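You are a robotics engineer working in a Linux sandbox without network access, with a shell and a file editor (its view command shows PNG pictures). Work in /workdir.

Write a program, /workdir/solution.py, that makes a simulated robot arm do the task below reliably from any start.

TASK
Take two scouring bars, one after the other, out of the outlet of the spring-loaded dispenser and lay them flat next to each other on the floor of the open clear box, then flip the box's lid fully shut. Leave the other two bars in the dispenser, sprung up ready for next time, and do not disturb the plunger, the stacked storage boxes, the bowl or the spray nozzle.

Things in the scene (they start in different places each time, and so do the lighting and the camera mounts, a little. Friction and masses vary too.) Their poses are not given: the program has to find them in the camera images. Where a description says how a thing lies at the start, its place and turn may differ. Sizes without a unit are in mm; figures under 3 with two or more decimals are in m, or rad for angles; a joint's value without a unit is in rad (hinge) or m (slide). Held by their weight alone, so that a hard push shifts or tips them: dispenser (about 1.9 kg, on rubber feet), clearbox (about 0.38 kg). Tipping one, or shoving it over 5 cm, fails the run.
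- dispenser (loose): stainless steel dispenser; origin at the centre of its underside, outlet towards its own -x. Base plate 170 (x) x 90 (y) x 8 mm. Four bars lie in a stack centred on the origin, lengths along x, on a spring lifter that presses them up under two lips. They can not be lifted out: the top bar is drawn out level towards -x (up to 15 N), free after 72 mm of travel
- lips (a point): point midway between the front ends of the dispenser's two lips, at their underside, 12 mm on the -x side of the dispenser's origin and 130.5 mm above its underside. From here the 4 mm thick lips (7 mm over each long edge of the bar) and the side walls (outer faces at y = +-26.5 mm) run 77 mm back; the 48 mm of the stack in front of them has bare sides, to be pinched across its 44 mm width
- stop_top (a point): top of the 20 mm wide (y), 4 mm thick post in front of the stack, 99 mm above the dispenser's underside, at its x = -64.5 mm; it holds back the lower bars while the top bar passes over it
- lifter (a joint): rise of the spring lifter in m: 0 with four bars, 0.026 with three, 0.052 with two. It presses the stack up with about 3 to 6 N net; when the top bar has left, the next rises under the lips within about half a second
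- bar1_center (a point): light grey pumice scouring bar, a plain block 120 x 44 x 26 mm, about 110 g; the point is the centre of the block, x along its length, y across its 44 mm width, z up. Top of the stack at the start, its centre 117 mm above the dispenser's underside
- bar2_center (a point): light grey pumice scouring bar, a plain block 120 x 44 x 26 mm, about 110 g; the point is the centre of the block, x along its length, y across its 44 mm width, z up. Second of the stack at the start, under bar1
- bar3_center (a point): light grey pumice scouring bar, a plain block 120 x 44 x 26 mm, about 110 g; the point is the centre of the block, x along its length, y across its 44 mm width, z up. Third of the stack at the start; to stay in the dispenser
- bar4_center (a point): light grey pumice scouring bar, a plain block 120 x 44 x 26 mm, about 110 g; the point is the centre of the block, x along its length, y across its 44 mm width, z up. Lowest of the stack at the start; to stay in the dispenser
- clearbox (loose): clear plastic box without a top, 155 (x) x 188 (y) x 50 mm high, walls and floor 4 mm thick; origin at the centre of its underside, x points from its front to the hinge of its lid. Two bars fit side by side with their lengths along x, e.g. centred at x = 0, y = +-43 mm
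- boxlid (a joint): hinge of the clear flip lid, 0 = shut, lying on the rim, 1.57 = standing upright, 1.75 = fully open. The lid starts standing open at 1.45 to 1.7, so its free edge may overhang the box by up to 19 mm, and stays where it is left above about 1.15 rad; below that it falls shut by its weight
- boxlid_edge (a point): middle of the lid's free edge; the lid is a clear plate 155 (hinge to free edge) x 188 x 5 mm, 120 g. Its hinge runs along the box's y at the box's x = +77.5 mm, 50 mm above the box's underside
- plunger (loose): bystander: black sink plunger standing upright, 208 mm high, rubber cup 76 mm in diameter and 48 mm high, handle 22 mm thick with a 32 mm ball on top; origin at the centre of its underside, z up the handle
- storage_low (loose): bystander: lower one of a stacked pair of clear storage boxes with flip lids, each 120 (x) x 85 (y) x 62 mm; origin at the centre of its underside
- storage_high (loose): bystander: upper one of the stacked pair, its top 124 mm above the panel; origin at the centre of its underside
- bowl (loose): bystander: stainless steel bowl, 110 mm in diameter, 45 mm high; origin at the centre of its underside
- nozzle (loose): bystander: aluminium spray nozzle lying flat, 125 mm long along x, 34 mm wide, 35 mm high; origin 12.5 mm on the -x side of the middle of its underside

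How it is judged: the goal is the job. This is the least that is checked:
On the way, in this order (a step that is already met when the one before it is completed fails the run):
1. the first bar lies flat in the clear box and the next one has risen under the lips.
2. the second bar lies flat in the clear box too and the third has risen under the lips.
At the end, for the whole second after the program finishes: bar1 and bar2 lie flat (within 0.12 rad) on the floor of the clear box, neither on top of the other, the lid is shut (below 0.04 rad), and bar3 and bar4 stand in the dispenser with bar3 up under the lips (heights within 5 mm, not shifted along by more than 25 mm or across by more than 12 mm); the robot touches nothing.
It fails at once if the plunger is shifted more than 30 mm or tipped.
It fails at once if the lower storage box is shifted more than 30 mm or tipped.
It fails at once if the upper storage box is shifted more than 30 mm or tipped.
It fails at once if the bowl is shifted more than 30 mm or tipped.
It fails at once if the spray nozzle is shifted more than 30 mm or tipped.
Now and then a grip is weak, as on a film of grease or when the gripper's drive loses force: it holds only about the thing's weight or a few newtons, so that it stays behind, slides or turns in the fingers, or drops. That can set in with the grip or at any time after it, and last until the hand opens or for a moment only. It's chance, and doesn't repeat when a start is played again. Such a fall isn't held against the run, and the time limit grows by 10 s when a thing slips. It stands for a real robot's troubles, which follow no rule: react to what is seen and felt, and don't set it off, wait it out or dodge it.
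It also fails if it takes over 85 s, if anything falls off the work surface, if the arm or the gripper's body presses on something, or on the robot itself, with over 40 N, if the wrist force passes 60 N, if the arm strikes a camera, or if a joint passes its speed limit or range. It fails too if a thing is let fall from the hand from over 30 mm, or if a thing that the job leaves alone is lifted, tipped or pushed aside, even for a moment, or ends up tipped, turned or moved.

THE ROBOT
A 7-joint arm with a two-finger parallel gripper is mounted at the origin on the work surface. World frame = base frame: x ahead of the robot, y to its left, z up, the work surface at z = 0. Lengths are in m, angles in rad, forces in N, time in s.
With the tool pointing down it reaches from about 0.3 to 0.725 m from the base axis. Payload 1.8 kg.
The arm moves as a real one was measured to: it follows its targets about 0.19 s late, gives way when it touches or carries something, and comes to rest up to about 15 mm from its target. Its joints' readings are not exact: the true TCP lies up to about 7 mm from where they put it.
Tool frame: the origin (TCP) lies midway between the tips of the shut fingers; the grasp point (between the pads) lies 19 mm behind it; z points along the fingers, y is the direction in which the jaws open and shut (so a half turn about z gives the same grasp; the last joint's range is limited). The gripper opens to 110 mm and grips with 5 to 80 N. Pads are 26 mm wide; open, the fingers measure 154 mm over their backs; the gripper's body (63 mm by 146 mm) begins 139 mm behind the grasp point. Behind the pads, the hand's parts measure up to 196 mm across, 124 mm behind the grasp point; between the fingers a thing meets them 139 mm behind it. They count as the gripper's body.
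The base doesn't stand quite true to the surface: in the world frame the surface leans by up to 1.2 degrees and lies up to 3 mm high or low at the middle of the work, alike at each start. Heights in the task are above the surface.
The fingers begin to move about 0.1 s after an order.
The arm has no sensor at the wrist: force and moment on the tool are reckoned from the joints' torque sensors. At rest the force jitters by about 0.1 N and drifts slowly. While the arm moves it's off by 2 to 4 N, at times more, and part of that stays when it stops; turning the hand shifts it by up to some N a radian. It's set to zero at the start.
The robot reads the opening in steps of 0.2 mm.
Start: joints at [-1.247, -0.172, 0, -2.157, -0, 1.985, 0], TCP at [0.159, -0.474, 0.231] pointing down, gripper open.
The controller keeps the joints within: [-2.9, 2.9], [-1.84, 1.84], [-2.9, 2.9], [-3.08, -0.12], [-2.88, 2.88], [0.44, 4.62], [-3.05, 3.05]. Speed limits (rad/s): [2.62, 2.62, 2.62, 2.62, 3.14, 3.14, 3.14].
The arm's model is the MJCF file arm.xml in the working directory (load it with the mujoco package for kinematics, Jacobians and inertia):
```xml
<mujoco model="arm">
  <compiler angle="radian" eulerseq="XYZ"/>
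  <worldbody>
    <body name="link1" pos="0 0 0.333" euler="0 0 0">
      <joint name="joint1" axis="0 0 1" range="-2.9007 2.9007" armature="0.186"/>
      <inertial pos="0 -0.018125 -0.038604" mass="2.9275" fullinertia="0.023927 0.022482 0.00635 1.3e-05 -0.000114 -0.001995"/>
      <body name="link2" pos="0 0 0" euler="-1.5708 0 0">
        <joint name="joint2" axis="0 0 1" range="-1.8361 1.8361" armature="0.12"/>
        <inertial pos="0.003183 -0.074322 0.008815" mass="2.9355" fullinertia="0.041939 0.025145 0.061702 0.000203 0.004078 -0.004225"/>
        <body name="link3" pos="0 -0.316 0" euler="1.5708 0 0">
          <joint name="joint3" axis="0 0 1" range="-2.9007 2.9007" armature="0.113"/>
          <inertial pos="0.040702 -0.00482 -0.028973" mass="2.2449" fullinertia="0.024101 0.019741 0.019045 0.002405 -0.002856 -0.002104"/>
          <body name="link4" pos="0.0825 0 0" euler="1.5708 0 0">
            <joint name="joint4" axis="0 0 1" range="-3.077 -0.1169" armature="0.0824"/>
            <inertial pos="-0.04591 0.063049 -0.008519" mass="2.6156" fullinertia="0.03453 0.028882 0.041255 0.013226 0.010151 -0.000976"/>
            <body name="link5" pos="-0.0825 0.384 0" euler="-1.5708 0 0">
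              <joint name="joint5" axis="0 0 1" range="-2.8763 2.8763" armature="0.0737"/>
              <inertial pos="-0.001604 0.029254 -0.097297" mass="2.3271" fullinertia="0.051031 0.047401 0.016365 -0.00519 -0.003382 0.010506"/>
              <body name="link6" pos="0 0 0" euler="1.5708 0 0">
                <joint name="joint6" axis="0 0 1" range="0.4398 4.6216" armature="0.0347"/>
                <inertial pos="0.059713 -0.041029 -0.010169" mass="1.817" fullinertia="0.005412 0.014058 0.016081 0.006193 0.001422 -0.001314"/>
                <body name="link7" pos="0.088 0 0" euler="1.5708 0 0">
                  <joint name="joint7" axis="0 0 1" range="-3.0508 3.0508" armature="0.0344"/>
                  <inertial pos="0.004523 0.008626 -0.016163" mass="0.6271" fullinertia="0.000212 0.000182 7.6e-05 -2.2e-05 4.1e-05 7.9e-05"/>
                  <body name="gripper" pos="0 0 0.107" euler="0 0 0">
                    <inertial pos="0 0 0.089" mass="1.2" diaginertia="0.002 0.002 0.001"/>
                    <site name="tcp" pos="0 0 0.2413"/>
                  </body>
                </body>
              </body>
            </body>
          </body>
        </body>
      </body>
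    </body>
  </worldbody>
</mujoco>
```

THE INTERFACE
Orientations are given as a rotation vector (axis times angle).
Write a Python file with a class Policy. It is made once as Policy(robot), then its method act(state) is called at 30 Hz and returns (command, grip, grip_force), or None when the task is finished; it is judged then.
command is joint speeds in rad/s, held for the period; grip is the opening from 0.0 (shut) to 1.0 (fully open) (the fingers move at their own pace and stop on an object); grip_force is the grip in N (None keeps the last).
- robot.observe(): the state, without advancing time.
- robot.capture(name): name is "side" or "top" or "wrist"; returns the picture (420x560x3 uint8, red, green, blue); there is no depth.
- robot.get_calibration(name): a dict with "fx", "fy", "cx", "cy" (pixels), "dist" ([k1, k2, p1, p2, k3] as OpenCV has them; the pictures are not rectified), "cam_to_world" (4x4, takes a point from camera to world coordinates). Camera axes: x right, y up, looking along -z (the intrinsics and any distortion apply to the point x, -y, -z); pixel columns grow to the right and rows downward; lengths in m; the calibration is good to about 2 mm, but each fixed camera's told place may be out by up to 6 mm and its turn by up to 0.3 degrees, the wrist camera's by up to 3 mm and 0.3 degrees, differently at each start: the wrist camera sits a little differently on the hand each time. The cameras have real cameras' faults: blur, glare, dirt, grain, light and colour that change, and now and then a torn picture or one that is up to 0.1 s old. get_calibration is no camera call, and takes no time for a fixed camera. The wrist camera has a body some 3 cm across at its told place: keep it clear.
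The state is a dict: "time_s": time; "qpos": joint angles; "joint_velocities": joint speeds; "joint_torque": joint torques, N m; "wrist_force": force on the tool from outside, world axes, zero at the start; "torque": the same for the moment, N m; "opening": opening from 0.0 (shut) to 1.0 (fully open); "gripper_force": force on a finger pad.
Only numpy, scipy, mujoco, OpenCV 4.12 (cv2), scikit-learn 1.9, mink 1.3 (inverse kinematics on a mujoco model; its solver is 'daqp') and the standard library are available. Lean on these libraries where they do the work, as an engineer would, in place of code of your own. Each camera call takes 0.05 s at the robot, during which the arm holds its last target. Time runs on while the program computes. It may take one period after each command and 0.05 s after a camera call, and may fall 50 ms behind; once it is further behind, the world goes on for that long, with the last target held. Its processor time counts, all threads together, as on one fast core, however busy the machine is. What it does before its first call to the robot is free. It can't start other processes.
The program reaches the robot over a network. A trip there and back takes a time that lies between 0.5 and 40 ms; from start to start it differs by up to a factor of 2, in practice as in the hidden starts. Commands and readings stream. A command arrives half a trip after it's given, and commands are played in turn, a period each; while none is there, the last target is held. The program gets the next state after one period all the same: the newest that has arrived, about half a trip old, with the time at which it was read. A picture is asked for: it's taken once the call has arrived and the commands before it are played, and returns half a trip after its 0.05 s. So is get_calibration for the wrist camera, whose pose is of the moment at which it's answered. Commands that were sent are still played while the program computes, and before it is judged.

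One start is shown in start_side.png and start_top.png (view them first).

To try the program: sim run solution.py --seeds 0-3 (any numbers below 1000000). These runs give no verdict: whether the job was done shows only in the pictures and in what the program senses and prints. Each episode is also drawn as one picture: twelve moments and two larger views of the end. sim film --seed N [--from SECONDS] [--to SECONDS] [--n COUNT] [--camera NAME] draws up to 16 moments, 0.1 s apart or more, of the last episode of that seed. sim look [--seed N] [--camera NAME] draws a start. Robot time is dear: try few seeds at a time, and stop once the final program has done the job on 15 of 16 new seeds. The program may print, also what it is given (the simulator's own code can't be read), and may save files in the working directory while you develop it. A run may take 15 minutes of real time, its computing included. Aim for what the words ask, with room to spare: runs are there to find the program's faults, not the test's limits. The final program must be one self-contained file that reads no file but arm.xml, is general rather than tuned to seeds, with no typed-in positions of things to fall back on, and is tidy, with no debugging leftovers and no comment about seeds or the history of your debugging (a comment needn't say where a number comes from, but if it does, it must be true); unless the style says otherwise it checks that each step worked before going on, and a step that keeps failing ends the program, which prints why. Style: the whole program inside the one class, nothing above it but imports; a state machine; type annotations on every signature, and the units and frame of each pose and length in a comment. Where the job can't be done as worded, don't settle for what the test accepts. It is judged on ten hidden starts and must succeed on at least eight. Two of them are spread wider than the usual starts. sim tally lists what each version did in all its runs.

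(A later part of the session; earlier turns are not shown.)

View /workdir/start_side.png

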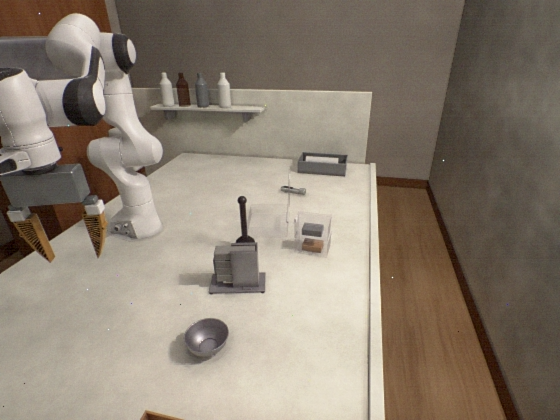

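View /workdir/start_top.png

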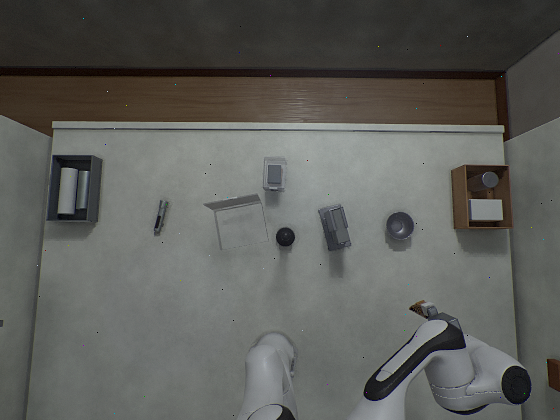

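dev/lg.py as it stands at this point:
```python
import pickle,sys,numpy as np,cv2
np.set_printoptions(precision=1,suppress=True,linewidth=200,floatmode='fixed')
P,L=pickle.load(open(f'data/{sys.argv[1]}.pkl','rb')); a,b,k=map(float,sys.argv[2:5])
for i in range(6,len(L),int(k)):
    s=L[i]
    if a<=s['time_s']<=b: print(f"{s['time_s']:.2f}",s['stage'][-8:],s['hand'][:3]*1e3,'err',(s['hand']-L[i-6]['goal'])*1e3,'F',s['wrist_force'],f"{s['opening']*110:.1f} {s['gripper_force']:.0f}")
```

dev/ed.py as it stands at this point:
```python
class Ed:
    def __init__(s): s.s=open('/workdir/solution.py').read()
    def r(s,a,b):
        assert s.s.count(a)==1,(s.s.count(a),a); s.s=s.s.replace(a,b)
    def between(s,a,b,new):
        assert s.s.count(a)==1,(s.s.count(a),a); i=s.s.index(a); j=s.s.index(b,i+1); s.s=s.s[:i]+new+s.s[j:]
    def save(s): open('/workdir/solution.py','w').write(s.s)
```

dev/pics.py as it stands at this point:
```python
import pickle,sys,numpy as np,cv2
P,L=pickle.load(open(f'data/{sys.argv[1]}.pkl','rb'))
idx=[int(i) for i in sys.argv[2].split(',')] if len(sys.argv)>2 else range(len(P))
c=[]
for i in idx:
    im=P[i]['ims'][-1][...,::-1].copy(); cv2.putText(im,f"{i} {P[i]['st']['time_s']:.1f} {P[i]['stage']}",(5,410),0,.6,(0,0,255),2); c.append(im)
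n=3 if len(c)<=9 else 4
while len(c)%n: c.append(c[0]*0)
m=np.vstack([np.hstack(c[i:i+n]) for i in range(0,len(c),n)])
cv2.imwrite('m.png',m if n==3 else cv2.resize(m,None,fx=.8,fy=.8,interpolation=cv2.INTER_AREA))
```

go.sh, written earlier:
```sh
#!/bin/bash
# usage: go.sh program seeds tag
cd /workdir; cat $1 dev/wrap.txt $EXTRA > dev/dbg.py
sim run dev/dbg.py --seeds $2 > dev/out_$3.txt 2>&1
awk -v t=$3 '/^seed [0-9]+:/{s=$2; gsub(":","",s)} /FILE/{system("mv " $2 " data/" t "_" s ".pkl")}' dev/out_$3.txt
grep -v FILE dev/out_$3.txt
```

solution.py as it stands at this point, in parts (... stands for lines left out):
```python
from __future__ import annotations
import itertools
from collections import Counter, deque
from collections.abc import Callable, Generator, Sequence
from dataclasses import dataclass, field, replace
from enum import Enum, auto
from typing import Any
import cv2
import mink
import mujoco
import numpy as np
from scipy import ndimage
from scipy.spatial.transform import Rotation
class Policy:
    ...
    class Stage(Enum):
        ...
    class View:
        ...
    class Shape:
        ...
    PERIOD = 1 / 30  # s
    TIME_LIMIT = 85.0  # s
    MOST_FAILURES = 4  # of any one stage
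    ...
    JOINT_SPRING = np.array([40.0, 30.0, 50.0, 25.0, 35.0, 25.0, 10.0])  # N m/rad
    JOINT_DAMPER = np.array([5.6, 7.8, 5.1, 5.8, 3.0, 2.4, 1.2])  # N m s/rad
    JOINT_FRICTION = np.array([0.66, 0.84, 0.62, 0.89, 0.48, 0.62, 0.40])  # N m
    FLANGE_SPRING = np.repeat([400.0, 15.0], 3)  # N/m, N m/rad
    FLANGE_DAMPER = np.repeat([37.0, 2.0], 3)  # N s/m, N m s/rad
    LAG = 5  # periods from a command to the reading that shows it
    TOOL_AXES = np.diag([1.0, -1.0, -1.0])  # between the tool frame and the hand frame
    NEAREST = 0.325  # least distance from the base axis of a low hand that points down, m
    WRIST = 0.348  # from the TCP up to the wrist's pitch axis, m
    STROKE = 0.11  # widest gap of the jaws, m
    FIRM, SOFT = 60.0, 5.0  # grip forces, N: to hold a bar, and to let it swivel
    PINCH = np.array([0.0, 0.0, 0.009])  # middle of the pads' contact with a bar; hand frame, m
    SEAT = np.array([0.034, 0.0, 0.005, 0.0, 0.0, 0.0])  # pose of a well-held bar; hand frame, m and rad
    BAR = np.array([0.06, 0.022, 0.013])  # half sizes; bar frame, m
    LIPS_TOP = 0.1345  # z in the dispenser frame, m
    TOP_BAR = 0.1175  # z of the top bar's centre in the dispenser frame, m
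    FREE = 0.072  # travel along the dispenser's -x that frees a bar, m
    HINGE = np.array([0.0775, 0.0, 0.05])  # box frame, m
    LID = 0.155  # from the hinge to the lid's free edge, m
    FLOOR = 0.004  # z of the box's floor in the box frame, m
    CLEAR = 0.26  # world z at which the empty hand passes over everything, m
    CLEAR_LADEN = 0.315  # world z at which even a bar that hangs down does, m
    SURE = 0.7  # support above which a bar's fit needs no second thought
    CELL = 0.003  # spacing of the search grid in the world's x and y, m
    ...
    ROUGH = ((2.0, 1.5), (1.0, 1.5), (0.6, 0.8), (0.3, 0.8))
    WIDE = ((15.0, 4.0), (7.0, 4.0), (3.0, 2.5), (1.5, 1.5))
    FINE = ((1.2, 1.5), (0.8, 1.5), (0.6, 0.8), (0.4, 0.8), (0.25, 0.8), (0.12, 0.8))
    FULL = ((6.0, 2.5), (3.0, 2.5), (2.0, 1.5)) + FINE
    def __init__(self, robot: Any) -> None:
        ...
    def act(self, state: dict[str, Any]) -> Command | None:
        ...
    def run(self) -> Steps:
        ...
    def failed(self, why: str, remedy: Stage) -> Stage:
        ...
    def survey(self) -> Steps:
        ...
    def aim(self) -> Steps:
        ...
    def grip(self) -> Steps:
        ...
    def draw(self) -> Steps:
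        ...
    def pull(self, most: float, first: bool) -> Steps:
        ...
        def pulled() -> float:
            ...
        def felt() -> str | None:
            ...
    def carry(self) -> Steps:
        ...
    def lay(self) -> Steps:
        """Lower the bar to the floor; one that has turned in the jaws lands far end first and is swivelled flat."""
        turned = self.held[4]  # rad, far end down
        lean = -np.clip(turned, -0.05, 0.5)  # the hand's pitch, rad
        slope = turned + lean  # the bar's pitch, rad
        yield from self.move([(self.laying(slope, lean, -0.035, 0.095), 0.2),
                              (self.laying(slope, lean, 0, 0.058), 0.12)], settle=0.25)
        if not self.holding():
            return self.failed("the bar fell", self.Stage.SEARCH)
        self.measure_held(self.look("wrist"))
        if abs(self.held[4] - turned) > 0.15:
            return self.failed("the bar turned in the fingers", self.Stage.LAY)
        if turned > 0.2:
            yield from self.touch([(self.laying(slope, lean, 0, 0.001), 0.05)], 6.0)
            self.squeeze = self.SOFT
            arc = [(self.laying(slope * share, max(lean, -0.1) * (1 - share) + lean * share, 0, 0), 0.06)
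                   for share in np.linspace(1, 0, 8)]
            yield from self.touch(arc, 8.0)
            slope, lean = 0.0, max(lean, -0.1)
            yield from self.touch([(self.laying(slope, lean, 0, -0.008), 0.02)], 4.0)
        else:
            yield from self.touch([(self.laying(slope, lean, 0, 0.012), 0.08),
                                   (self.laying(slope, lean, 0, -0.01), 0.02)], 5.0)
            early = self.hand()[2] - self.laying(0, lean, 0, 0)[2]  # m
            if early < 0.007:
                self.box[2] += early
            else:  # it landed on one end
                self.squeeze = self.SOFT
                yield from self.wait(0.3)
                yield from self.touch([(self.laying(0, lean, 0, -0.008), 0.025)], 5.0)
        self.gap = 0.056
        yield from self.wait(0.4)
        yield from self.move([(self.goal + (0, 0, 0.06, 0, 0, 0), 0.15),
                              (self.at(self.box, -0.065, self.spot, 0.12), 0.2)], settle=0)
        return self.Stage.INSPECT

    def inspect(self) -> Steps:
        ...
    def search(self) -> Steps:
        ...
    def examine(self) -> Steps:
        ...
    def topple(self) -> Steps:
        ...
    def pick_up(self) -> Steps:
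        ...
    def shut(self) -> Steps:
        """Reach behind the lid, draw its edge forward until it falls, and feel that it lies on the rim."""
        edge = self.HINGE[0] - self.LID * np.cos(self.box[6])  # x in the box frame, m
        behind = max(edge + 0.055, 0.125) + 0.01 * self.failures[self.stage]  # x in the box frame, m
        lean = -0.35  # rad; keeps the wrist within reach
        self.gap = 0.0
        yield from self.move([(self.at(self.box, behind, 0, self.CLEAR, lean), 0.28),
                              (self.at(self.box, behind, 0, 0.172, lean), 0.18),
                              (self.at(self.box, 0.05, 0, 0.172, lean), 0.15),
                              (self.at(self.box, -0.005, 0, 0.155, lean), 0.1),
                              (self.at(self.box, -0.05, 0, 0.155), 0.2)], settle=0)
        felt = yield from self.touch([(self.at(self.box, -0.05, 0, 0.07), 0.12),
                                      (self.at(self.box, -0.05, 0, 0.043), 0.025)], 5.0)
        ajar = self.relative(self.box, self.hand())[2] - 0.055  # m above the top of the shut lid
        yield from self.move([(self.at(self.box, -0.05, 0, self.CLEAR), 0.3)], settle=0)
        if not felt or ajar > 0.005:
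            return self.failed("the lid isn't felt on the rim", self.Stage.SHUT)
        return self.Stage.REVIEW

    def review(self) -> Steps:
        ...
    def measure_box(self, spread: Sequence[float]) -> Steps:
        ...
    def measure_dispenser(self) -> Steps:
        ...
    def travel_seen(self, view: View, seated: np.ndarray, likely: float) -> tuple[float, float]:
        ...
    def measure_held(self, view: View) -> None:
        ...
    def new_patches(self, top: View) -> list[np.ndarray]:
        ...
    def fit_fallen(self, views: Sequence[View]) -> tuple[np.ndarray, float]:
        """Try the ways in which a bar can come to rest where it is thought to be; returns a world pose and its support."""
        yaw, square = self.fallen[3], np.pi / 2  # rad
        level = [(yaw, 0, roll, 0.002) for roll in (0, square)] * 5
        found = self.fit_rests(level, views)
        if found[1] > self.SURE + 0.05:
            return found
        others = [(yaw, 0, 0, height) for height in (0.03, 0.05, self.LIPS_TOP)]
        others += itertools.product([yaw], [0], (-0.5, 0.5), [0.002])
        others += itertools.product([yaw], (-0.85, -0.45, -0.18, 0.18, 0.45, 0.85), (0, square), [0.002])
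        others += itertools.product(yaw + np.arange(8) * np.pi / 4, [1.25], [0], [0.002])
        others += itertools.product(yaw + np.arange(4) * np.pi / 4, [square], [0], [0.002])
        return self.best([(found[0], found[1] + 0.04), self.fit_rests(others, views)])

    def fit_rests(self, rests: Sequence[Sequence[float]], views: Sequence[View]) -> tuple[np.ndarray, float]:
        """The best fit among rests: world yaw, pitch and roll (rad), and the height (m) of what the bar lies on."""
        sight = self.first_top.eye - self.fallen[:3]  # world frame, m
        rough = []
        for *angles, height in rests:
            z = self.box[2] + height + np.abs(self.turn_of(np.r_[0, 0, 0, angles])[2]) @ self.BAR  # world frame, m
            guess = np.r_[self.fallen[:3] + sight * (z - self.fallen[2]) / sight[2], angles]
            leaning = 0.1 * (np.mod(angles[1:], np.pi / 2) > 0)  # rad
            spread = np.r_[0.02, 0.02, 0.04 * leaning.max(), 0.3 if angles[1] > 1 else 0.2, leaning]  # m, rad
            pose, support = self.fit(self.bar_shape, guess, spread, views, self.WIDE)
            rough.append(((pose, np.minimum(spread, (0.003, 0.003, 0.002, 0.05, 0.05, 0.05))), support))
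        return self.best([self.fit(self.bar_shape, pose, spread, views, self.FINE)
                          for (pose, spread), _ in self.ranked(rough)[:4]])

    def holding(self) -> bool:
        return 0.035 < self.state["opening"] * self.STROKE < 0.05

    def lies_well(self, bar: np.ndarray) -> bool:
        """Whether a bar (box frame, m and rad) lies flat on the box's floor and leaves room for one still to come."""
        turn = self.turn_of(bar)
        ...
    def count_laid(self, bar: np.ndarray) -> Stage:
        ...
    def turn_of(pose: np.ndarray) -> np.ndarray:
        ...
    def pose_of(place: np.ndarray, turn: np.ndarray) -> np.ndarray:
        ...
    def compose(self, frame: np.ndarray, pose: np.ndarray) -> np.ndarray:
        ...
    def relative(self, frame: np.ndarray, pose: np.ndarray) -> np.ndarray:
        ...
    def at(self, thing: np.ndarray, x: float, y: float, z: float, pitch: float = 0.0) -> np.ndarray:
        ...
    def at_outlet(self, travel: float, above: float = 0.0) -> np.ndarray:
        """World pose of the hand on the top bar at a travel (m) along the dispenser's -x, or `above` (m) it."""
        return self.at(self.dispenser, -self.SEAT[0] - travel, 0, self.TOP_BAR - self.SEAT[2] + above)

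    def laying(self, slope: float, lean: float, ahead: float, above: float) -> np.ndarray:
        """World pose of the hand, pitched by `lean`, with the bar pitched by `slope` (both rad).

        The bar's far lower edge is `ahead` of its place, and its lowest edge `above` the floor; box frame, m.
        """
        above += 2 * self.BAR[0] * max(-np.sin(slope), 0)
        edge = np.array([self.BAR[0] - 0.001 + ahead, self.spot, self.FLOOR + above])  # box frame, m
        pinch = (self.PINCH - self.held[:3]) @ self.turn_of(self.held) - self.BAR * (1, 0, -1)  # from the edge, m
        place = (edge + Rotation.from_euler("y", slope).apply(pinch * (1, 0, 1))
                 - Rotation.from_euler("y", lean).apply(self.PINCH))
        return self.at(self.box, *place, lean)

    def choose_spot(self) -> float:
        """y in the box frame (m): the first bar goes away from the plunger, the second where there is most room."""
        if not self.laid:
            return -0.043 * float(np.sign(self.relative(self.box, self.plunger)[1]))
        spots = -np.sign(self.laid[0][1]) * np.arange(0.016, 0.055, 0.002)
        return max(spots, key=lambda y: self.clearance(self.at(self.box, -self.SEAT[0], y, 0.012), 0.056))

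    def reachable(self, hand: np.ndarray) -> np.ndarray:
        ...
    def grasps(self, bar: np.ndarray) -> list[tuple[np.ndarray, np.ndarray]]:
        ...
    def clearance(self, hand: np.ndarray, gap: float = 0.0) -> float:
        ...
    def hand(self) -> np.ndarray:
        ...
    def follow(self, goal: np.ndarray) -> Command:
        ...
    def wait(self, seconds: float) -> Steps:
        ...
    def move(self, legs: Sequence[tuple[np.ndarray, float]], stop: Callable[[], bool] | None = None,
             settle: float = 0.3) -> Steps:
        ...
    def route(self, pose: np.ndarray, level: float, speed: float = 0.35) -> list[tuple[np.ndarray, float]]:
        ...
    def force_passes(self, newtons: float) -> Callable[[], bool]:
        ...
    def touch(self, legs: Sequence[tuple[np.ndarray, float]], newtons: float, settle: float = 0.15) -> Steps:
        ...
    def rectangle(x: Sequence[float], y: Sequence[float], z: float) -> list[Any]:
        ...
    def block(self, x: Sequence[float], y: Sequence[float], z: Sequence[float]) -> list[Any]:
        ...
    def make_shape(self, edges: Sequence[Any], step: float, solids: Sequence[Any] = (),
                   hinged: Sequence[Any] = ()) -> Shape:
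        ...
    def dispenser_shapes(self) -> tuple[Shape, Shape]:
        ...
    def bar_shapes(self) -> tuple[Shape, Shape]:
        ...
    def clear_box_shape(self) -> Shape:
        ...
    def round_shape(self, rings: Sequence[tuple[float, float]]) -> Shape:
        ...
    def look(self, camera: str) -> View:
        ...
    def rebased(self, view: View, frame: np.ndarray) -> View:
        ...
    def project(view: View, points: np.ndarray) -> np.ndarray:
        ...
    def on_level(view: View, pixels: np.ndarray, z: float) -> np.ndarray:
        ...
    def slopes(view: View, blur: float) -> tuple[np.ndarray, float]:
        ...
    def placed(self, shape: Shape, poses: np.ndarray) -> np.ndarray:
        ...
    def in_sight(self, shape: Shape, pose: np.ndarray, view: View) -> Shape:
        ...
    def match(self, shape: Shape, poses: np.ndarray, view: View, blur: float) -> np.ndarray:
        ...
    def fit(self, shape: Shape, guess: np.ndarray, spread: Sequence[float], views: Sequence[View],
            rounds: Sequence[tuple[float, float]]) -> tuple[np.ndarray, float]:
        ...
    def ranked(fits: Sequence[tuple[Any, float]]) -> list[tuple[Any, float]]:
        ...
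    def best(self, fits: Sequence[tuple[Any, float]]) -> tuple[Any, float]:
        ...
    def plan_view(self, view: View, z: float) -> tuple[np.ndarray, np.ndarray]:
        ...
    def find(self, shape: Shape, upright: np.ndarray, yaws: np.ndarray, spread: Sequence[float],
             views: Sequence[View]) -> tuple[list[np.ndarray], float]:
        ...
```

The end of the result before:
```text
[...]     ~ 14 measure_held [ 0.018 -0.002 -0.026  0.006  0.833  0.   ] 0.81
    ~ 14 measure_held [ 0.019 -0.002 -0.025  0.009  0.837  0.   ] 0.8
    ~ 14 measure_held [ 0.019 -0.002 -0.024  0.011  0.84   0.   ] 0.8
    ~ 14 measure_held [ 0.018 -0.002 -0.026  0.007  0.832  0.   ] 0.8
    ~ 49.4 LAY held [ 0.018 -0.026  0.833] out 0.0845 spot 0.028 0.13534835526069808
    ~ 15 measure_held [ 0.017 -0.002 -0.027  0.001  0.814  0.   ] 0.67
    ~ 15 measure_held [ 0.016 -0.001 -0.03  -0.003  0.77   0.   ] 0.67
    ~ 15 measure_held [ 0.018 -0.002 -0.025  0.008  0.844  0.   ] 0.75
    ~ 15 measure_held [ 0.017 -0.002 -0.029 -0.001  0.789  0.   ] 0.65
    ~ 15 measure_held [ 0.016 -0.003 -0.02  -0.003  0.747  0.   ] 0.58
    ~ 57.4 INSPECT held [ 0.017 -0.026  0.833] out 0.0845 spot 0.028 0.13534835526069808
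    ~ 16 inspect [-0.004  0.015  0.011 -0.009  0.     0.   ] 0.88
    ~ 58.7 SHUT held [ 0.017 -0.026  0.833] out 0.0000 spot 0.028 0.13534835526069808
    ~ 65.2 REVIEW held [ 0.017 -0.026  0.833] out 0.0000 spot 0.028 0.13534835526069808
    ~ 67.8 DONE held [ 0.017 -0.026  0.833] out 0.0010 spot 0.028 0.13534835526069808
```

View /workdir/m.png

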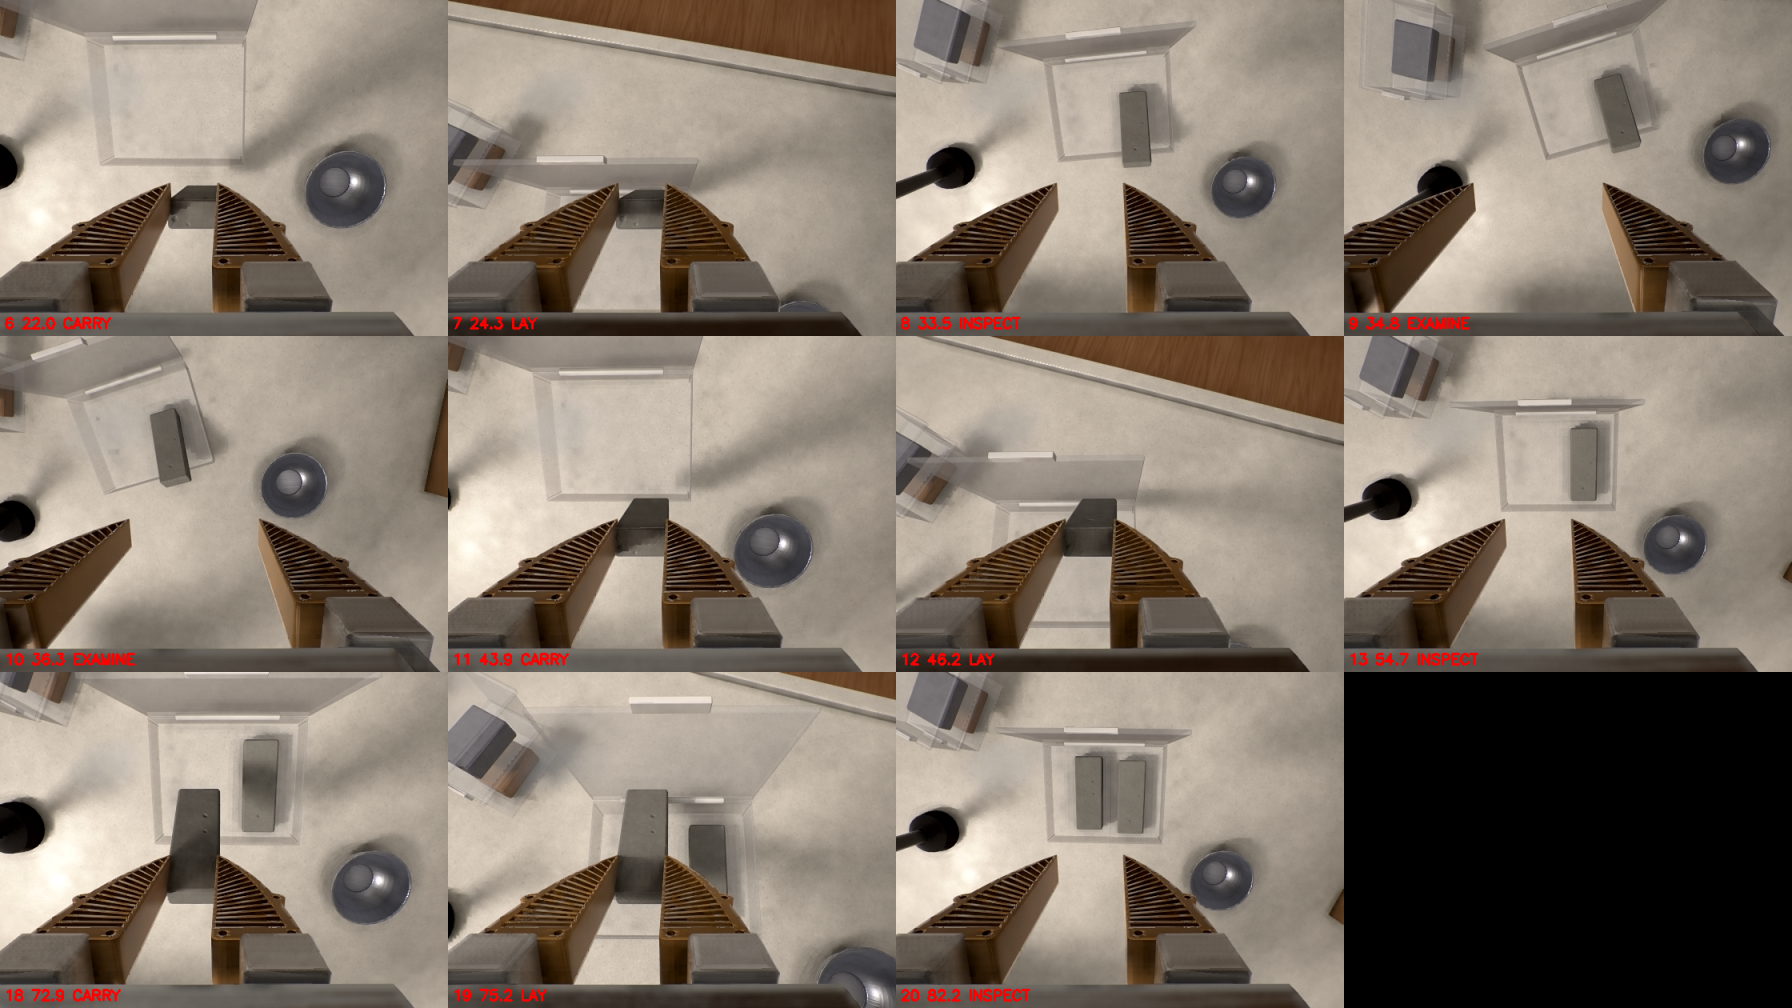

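```bash
cd /workdir; grep -E "measure_box" dev/out_i.txt | uniq -w 20; python dev/lg.py i_10 22.5 32 6 | cut -c1-36,75-; sim film --seed 10 --from 23 --to 32 --n 12 --camera side
```

```text
    ~ 2 measure_box [ 0.552 -0.232  0.001  0.187  0.     0.     1.513] 0.68
    ~ 8 measure_box [ 0.567 -0.235  0.     0.28   0.     0.     1.51 ] 0.57
    ~ 13 measure_box [ 0.572 -0.246  0.     0.294  0.     0.     1.461] 0.63
    ~ 20 measure_box [ 0.567 -0.248  0.     0.283  0.     0.     1.519] 0.69
    ~ 2 measure_box [ 0.375 -0.285  0.    -0.24   0.     0.     1.575] 0.7
    ~ 8 measure_box [ 0.363 -0.287  0.001 -0.247  0.     0.     1.526] 0.47
    ~ 16 measure_box [ 0.356 -0.283  0.001 -0.254  0.     0.     1.577] 0.68
22.52 LAY [ 486.6 -287.3  170.3] err.1 -3.4 -0.6] 39.8 60
22.72 LAY [ 487.4 -288.0  170.5] err.3 -2.7 -1.1] 39.8 60
22.92 LAY [ 500.8 -286.8  175.6] err F [ 0.7 -2.6 -1.7] 39.8 60
23.12 LAY [ 525.1 -281.1  186.3] err F [ 0.0 -2.7 -1.4] 39.8 60
23.32 LAY [ 550.1 -275.6  197.3] err F [ 0.6 -2.7 -0.5] 39.8 60
23.52 LAY [ 573.6 -271.1  204.3] err.9 -2.9 -0.7] 39.8 60
23.72 LAY [ 591.3 -267.2  194.5] err.4 -2.5 -2.2] 39.8 60
23.92 LAY [ 606.7 -264.6  179.3] err.6 -2.4 -1.5] 39.8 60
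24.12 LAY [ 611.7 -263.9  173.4] err.2 -3.0 -1.4] 39.8 60
24.32 LAY [ 611.9 -263.8  173.2] err.3 -3.4 -1.4] 39.8 60
25.02 LAY [ 612.3 -263.6  173.0] err.2 -2.7 -0.3] 39.8 60
25.22 LAY [ 612.9 -264.0  169.1] err.0 -2.8 -1.1] 39.8 60
25.42 LAY [ 614.7 -264.7  164.5] err.1 -1.5  1.9] 42.0 5
25.62 LAY [ 615.5 -264.8  164.8] err.3 -2.8  3.2] 42.0 5
25.82 LAY [ 616.3 -264.9  164.3] err.8 -1.8  7.4] 42.2 5
26.02 LAY [ 617.9 -264.6  161.5] err F [-1.5 -2.5  9.7] 42.5 5
26.22 LAY [ 616.6 -264.5  146.1] err F [-1.9 -1.9  8.9] 43.3 5
26.42 LAY [ 613.5 -265.4  127.5] err.4 -2.8  2.9] 43.3 5
26.62 LAY [ 605.6 -262.8  112.3] err.1 -1.8 -2.0] 43.3 5
26.82 LAY [ 597.1 -263.8  106.6] err.4 -1.9 -0.9] 43.3 5
27.02 LAY [ 588.2 -268.2  105.8] err.0 -2.2 -1.4] 43.3 5
27.22 LAY [ 577.1 -270.3  103.4] err.9 -3.6 -0.4] 43.3 5
27.42 LAY [ 567.1 -271.3   98.3] err.2 -1.9 -1.9] 43.3 5
27.62 LAY [ 557.8 -273.3   93.0] err.2 -2.2  0.1] 43.3 5
27.82 LAY [ 551.6 -274.7   90.2] err.9 -2.0  3.4] 43.3 5
28.02 LAY [ 543.0 -276.4   85.6] err.6 -2.6  3.1] 43.5 5
28.22 LAY [ 532.8 -278.6   78.4] err.5 -3.2  2.6] 43.5 5
28.42 LAY [ 525.2 -280.6   68.4] err.3 -1.7  1.3] 43.5 5
28.62 LAY [ 525.6 -282.0   62.9] err.4 -0.5  5.6] 43.5 5
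28.82 LAY [ 523.9 -283.6   58.1] err F [ 2.9 -0.7  9.1] 43.8 5
29.02 LAY [ 522.6 -284.6   51.4] err F [ 1.3 -0.9 18.4] 43.8 11
29.22 LAY [ 522.1 -284.7   51.1] err F [ 3.6 -1.1 19.3] 43.8 11
29.42 LAY [ 519.9 -283.5   51.8] err F [ 3.4 -3.6 10.9] 43.8 9
29.62 LAY [ 516.4 -284.3   52.6] err F [ 1.9 -1.1  4.1] 43.8 7
29.82 LAY [ 516.0 -284.5   52.4] err F [ 2.8 -2.1  5.0] 43.8 7
30.02 LAY [ 515.5 -284.5   52.1] err F [ 2.9 -1.8  8.6] 43.8 7
30.22 LAY [ 515.4 -284.6   51.7] err F [ 3.6 -0.3 12.6] 43.8 8
30.42 LAY [ 515.5 -284.6   51.2] err F [ 2.9  0.7 17.0] 43.8 9
30.62 LAY [ 515.6 -284.6   50.6] err F [ 2.2  1.8 21.2] 43.8 11
30.82 LAY [ 515.9 -284.8   50.3] err F [ 0.7  2.8 23.0] 43.8 13
31.02 LAY [ 513.1 -283.3   52.5] err F [ 1.9 -2.6  3.9] 55.6 2
31.22 LAY [ 510.1 -283.6   52.8] err F [ 2.1 -2.4  0.8] 56.0 1
31.42 LAY [ 507.3 -283.2   55.3] err.2 -3.3 -1.3] 56.0 0
31.62 LAY [ 504.9 -283.5   76.0] err.8 -2.4 -0.3] 56.0 0
31.82 LAY [ 504.1 -284.3  103.7] err.7 -2.3  1.3] 56.0 0
picture: /workdir/pics/part_1_10.png
```

```bash
cd /workdir; cat > dev/e7.py <<'E'
from ed import Ed
e=Ed()
e.between("        if turned > 0.2:\n","        self.gap = 0.056",'''        if turned > 0.2:
            yield from self.touch([(self.laying(slope, lean, 0, 0.003), 0.07)], 6.0, settle=0)
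            self.squeeze, last_lean = self.SOFT, max(lean, -0.1)
            arc = [(self.laying(slope * share, last_lean + (lean - last_lean) * share, 0.003, 0), 0.08)
                   for share in np.linspace(1, 0, 8)]
            yield from self.touch(arc + [(self.laying(0, last_lean, 0.003, -0.01), 0.025)], 7.0)
        else:
            yield from self.touch([(self.laying(slope, lean, 0, 0.012), 0.08),
                                   (self.laying(slope, lean, 0, -0.012), 0.022)], 5.0)
            early = self.hand()[2] - self.laying(0, lean, 0, 0)[2]  # m
            if early < 0.007:
                self.box[2] += np.clip(early, -0.003, 0.003)
            else:  # it landed on one end
                self.squeeze = self.SOFT
                yield from self.wait(0.3)
                yield from self.touch([(self.laying(0, lean, 0, -0.008), 0.03)], 5.0)
''')
e.between("        The bar's far lower edge is","    def choose_spot",'''        The bar's far end is `ahead` of its place, and its lowest edge `above` the floor; box frame, m.
        """
        pad = np.array(list(itertools.product(np.linspace(-0.012, 0.012, 9), [0], np.arange(0.001, 0.038, 0.002))))
        touching = pad[(np.abs((pad - self.held[:3]) @ self.turn_of(self.held)) < self.BAR).all(axis=1)]
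        pivot = touching.mean(axis=0) if len(touching) else self.PINCH  # where the bar swivels; hand frame, m
        tilt = Rotation.from_euler("y", slope)
        corners = tilt.apply(self.BAR * np.array(list(itertools.product((-1, 1), repeat=3))))  # about its centre, m
        centre = np.array([self.BAR[0] - 0.001 + ahead - corners[:, 0].max(), self.spot,
                           self.FLOOR + above - corners[:, 2].min()])  # box frame, m
        to_pivot = tilt.apply((pivot - self.held[:3]) @ self.turn_of(self.held) * (1, 0, 1))  # box frame, m
        return self.at(self.box, *(centre + to_pivot - Rotation.from_euler("y", lean).apply(pivot)), lean)

''')
e.r("ajar > 0.005","ajar > 0.006")
e.save()
E
python dev/e7.py; cat > dev/side.txt <<'E'
_Q = Policy
class Policy(_Q):
    did = False
    def carry(s):
        if not s.did and len(s.laid) == 1:
            s.did = True; g = np.sign(s.dispenser[1]); p = np.array([0.30, g * 0.25, 0.2, 0, 0, 0])
            yield from s.move([(np.r_[s.goal[:2], .25, s.goal[3:]], .3), (p + (0,0,0.05,0,0,0), .4), (p + (0, 0, -0.05, 0, 0, -g * 1.15), .3), (p + (0, 0, -0.145, 0, 0, -g * 1.15), .2)], settle=0.1)
            s.gap = 0.075; s.wait(0)
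            yield from s.move([(s.goal + (0, g * 0.07, 0.03, 0, 0, 0), .2), (p + (0, g*.05, .08, 0, 0, 0), .4)], settle=0)
            return s.Stage.SEARCH
        return (yield from _Q.carry(s))
E
EXTRA=dev/side.txt dev/go.sh solution.py 12-13 j;  EXTRA=dev/turn.txt dev/go.sh solution.py 10 k; grep -E "measure_box" dev/out_k.txt | uniq -w 20; grep -E "LAY|inspect" dev/out_k.txt
cat > dev/aj.py <<'E'
import pickle,sys,glob,numpy as np
for f in sorted(sum((glob.glob(f'data/{t}_*.pkl') for t in sys.argv[1:]),[])):
    P,L=pickle.load(open(f,'rb'));z=[s['hand'][2] for s in L if s['stage']=='SHUT']
    if z: print(f,'ajar %.1f'%((min(z)-P[-1]['mem']['box'][2]-.055)*1e3),'box z %.1f'%(P[-1]['mem']['box'][2]*1e3),'disp z %.1f'%(P[-1]['mem']['dispenser'][2]*1e3))
E
python dev/aj.py d e f g h i j k
```

```text
seed 12: ran (74.65 s, 2.71 s of it while the program computed)
  peaks (forces smoothed over 0.04 s; joint_speed as a share of its limit): {'wrist_N': 7.07, 'joint_speed': 0.5}
  printed:
    fallen (array([ 0.346, -0.246,  0.018, -3.06 ,  0.   ,  0.   ]), 0.7222396516799927)
    Done: two bars lie in the box and its lid is shut.
seed 13: ran (74.49 s, 2.51 s of it while the program computed)
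  peaks (forces smoothed over 0.04 s; joint_speed as a share of its limit): {'wrist_N': 6.74, 'joint_speed': 0.44}
  printed:
    fallen (array([ 0.345, -0.25 ,  0.016, -3.012,  0.   ,  0.   ]), 0.7807356715202332)
    Done: two bars lie in the box and its lid is shut.
seed 12 drawn, picture: /workdir/pics/film_38_12.png
seed 13 drawn, picture: /workdir/pics/film_38_13.png
2 run
seed 10: ran (75.38 s, 3.11 s of it while the program computed)
  peaks (forces smoothed over 0.04 s; joint_speed as a share of its limit): {'wrist_N': 12.45, 'joint_speed': 0.56}
  printed:
    22.6 s, CARRY: the bar fell; on to SEARCH.
    fallen (array([ 0.378,  0.111,  0.006, -3.105,  0.   ,  0.259]), 0.8059636354446411)
    Done: two bars lie in the box and its lid is shut.
seed 10 drawn, picture: /workdir/pics/film_39_10.png
1 run
    ~ 2 measure_box [ 0.552 -0.228  0.002  0.184  0.     0.     1.515] 0.68
    ~ 11 measure_box [ 0.551 -0.234  0.001  0.206  0.     0.     1.517] 0.68
    ~ 17 measure_box [ 0.552 -0.234  0.004  0.207  0.     0.     1.512] 0.68
    ~ 37.8 LAY held [ 0.034  0.005 -0.   ] out 0.0785 spot -0.043 0.13665941380348806
    ~ 11 inspect [-0.004 -0.045  0.011 -0.003  0.     0.   ] 0.91
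    ~ 58.5 LAY held [0.034 0.005 0.   ] out 0.0810 spot 0.028 0.13665941380348806
    ~ 17 inspect [-0.002  0.023  0.018 -0.015  0.     0.   ] 0.86
data/d_2.pkl ajar 0.4 box z 0.9 disp z 2.3
data/d_3.pkl ajar -1.1 box z 0.7 disp z 4.0
data/d_4.pkl ajar -1.0 box z 1.4 disp z 2.6
data/d_5.pkl ajar -1.1 box z 1.5 disp z 3.7
data/e_7.pkl ajar -1.2 box z -0.6 disp z 2.9
data/e_8.pkl ajar -5.6 box z 7.4 disp z -0.7
data/f_9.pkl ajar -1.3 box z -0.0 disp z 5.1
data/g_10.pkl ajar -1.2 box z 3.8 disp z 2.1
data/h_6.pkl ajar -0.6 box z 1.8 disp z 0.5
data/i_10.pkl ajar 2.2 box z 0.5 disp z 2.2
data/i_11.pkl ajar -1.6 box z 1.0 disp z 0.8
data/j_12.pkl ajar -5.2 box z 6.2 disp z 2.6
data/j_13.pkl ajar -3.5 box z 3.2 disp z 2.6
data/k_10.pkl ajar -1.1 box z 3.8 disp z 2.2
```

```bash
cd /workdir; cat > dev/e8.py <<'E'
from ed import Ed
e=Ed()
e.between("        others = [(yaw, 0, 0, height)","        return self.best([(found",'''        others = list(itertools.product(yaw + np.arange(4) * np.pi / 4, [square], [0], [0.002]))
        props = ((self.box, 0.2), (self.dispenser, 0.17), (self.plunger, 0.12))  # with their reach, m
        if any(np.linalg.norm(thing[:2] - self.fallen[:2]) < reach for thing, reach in props):
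            others += [(yaw, 0, 0, height) for height in (0.03, 0.05, self.LIPS_TOP)]
            others += itertools.product([yaw], [0], (-0.5, 0.5), [0.002])
            others += itertools.product([yaw], (-0.85, -0.45, -0.18, 0.18, 0.45, 0.85), (0, square), [0.002])
            others += itertools.product(yaw + np.arange(8) * np.pi / 4, [1.25], [0], [0.002])
''')
e.between("        sight = self.first_top.eye","    def holding",'''
        def resting(pose: np.ndarray, height: float) -> float:
            """World z (m) of the bar's centre when its lowest corner is at that height (m)."""
            return float(self.box[2] + height + np.abs(self.turn_of(pose)[2]) @ self.BAR)

        sight = self.first_top.eye - self.fallen[:3]  # world frame, m
        rough, fine = [], []
        for *angles, height in rests:
            guess = np.r_[self.fallen[:3], angles]  # world frame, m and rad
            guess[:3] += sight * (resting(guess, height) - guess[2]) / sight[2]
            leaning = 0.1 * (np.mod(angles[1:], np.pi / 2) > 0)  # rad
            spread = np.r_[0.02, 0.02, 0.002 + 0.02 * leaning.max(), 0.3 if angles[1] > 1 else 0.2, leaning]  # m, rad
            pose, support = self.fit(self.bar_shape, guess, spread, views, self.WIDE)
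            rough.append(((pose, np.minimum(spread, (0.003, 0.003, 0.002, 0.05, 0.05, 0.05)), height), support))
        for (pose, spread, height), _ in self.ranked(rough)[:4]:
            pose, support = self.fit(self.bar_shape, pose, spread, views, self.FINE)
            sunk = resting(pose, height) - pose[2]  # m
            pose[2] += max(sunk, -0.003) if sunk > -0.012 else 0.0
            fine.append((pose, support - 10 * max(sunk - 0.007, 0)))
        return self.best(fine)

''')
e.r("            pose[2] += max(sunk, -0.003) if sunk > -0.012 else 0.0\n","            pose[2] += max(sunk, -0.005)\n")
e.save()
E
python dev/e8.py; sed -i 's/-g \* 1.15/-g * 1.2/g; s/-0.145/-0.169/; s/s.gap = 0.075; s.wait(0)/s.gap = 0.05; yield from s.wait(.3)/; s/(0, g \* 0.07, 0.03, 0, 0, 0), .2/(0, g * 0.05, 0.015, 0, 0, 0), .1/' dev/side.txt; sed -i 's/(0.43, 0.34)/(0.40, 0.37)/' dev/turn.txt
EXTRA=dev/side.txt dev/go.sh solution.py 14-15 l;  EXTRA=dev/turn.txt dev/go.sh solution.py 16 m; grep -E "measure_box" dev/out_m.txt | uniq -w 20; grep -E "LAY|inspect" dev/out_m.txt
```

```text
seed 14: ran (81.08 s, 2.58 s of it while the program computed)
  peaks (forces smoothed over 0.04 s; joint_speed as a share of its limit): {'wrist_N': 7.73, 'joint_speed': 0.47}
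  printed:
    15.1 s, DRAW: the grip has gone weak; on to AIM.
    fallen (array([ 0.339, -0.238,  0.014, -3.145,  0.   ,  0.   ]), 0.8735944628715515)
    Done: two bars lie in the box and its lid is shut.
seed 15: ran (76.2 s, 1.75 s of it while the program computed)
  peaks (forces smoothed over 0.04 s; joint_speed as a share of its limit): {'wrist_N': 8.14, 'joint_speed': 0.7}
  printed:
    fallen (array([0.339, 0.228, 0.018, 3.1  , 0.   , 0.   ]), 0.766229510307312)
    Done: two bars lie in the box and its lid is shut.
seed 14 drawn, picture: /workdir/pics/film_41_14.png
seed 15 drawn, picture: /workdir/pics/film_41_15.png
2 run
seed 16: ran (73.8 s, 3.38 s of it while the program computed)
  peaks (forces smoothed over 0.04 s; joint_speed as a share of its limit): {'wrist_N': 6.77, 'joint_speed': 0.63}
  printed:
    21.1 s, CARRY: the bar fell; on to SEARCH.
    fallen (array([ 0.319, -0.068,  0.018,  2.97 ,  0.   ,  0.   ]), np.float64(0.7675060426222148))
    37.5 s, LAY: the bar turned in the fingers; on to LAY.
    Done: two bars lie in the box and its lid is shut.
seed 16 drawn, picture: /workdir/pics/film_42_16.png
1 run
    ~ 2 measure_box [0.544 0.123 0.003 0.193 0.    0.    1.522] 0.64
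    ~ 12 measure_box [0.543 0.125 0.004 0.192 0.    0.    1.526] 0.64
    ~ 18 measure_box [0.543 0.126 0.001 0.191 0.    0.    1.523] 0.63
    ~ 35.6 LAY held [ 0.036  0.008 -0.094] out 0.0805 spot 0.043 0.13888539439754027
    37.5 s, LAY: the bar turned in the fingers; on to LAY.
    ~ 12 inspect [0.001 0.036 0.011 0.047 0.    0.   ] 0.73
    ~ 57.0 LAY held [0.035 0.005 0.   ] out 0.0810 spot -0.034 0.13888539439754027
    ~ 18 inspect [-0.002 -0.036  0.011 -0.     0.     0.   ] 0.83
```

```bash
cd /workdir; python dev/pics.py m_16 6,7,8,9,10,11,12,17,18; sim film --seed 15 --from 40 --to 47 --n 12 --camera wrist; grep -A22 "CARRY: the bar" dev/out_m.txt
```

View /workdir/m.png

```text
picture: /workdir/pics/part_2_15.png
    21.1 s, CARRY: the bar fell; on to SEARCH.
    ~ 21.1 SEARCH held [0.035 0.005 0.   ] out 0.0805 spot 0.043 0.13888539439754027
    ~ 23.2 EXAMINE held [0.035 0.005 0.   ] out 0.0805 spot 0.043 0.13888539439754027
    fallen (array([ 0.319, -0.068,  0.018,  2.97 ,  0.   ,  0.   ]), np.float64(0.7675060426222148))
    ~ 26.6 PICK_UP held [ 0.034  0.008 -0.094] out 0.0805 spot 0.043 0.13888539439754027
    ~ 32.6 CARRY held [ 0.034  0.008 -0.094] out 0.0805 spot 0.043 0.13888539439754027
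    ~ 9 measure_held [ 0.036  0.002  0.006  0.014 -0.117  0.   ] 0.6
    ~ 9 measure_held [ 0.035  0.003 -0.004  0.037  0.303  0.   ] 0.62
    ~ 9 measure_held [ 0.034  0.002  0.007  0.018 -0.19   0.   ] 0.64
    ~ 9 measure_held [ 0.035  0.003  0.004  0.037 -0.111  0.   ] 0.69
    ~ 9 measure_held [ 0.035  0.003 -0.003  0.037  0.297  0.   ] 0.64
    ~ 35.6 LAY held [ 0.036  0.008 -0.094] out 0.0805 spot 0.043 0.13888539439754027
    ~ 10 measure_held [ 0.036  0.003  0.006  0.015 -0.115  0.   ] 0.57
    ~ 10 measure_held [ 0.035  0.004  0.004  0.034 -0.096  0.   ] 0.61
    ~ 10 measure_held [ 0.035  0.002 -0.005  0.031  0.193  0.   ] 0.57
    ~ 10 measure_held [ 0.034  0.002  0.006  0.019 -0.179  0.   ] 0.61
    ~ 10 measure_held [ 0.035  0.004 -0.003  0.037  0.057  0.   ] 0.68
    37.5 s, LAY: the bar turned in the fingers; on to LAY.
    ~ 11 measure_held [ 0.035  0.004 -0.003  0.045  0.066  0.   ] 0.67
    ~ 11 measure_held [ 0.035  0.002  0.004  0.068 -0.092  0.   ] 0.7
    ~ 11 measure_held [ 0.036  0.003 -0.003  0.042  0.308  0.   ] 0.63
    ~ 11 measure_held [ 0.034  0.001  0.006  0.053 -0.178  0.   ] 0.65
    ~ 11 measure_held [ 0.035  0.004 -0.004  0.049  0.091  0.   ] 0.68
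```

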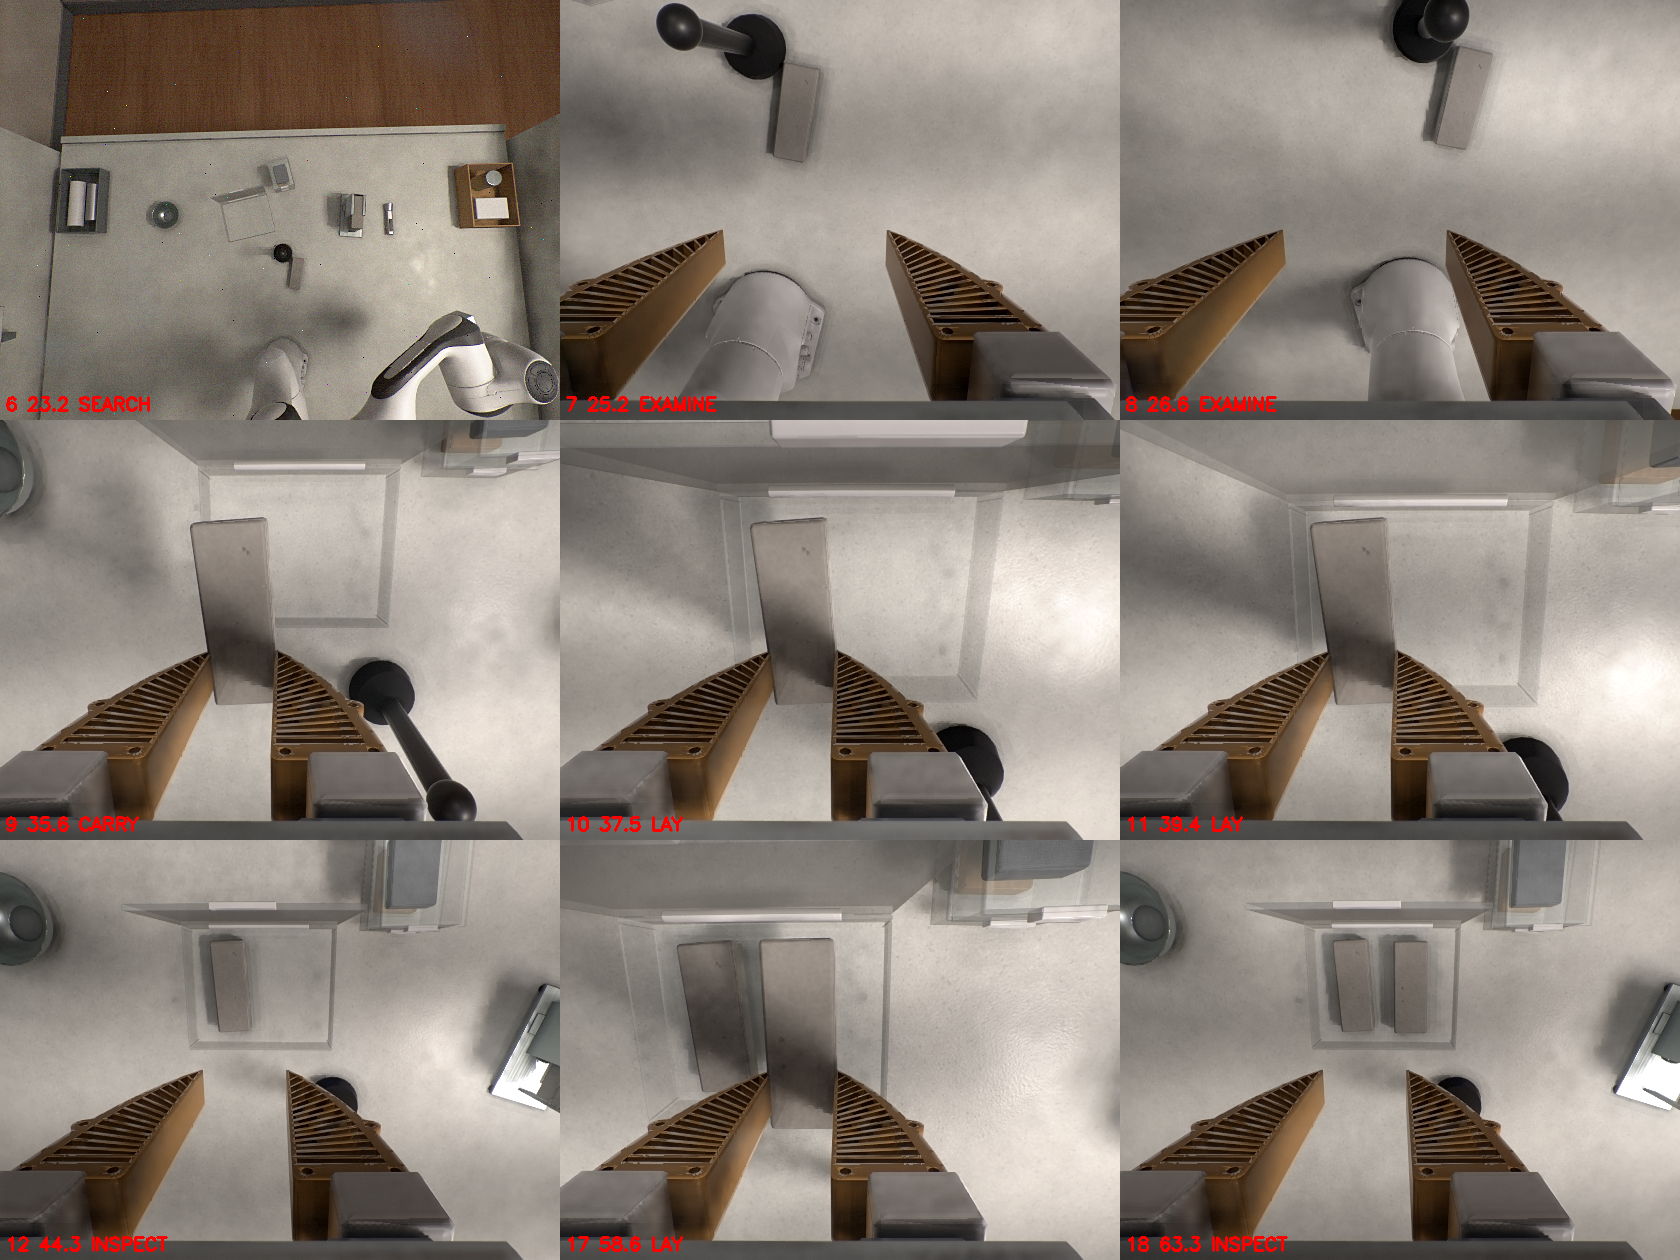

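View /workdir/pics/part_2_15.png

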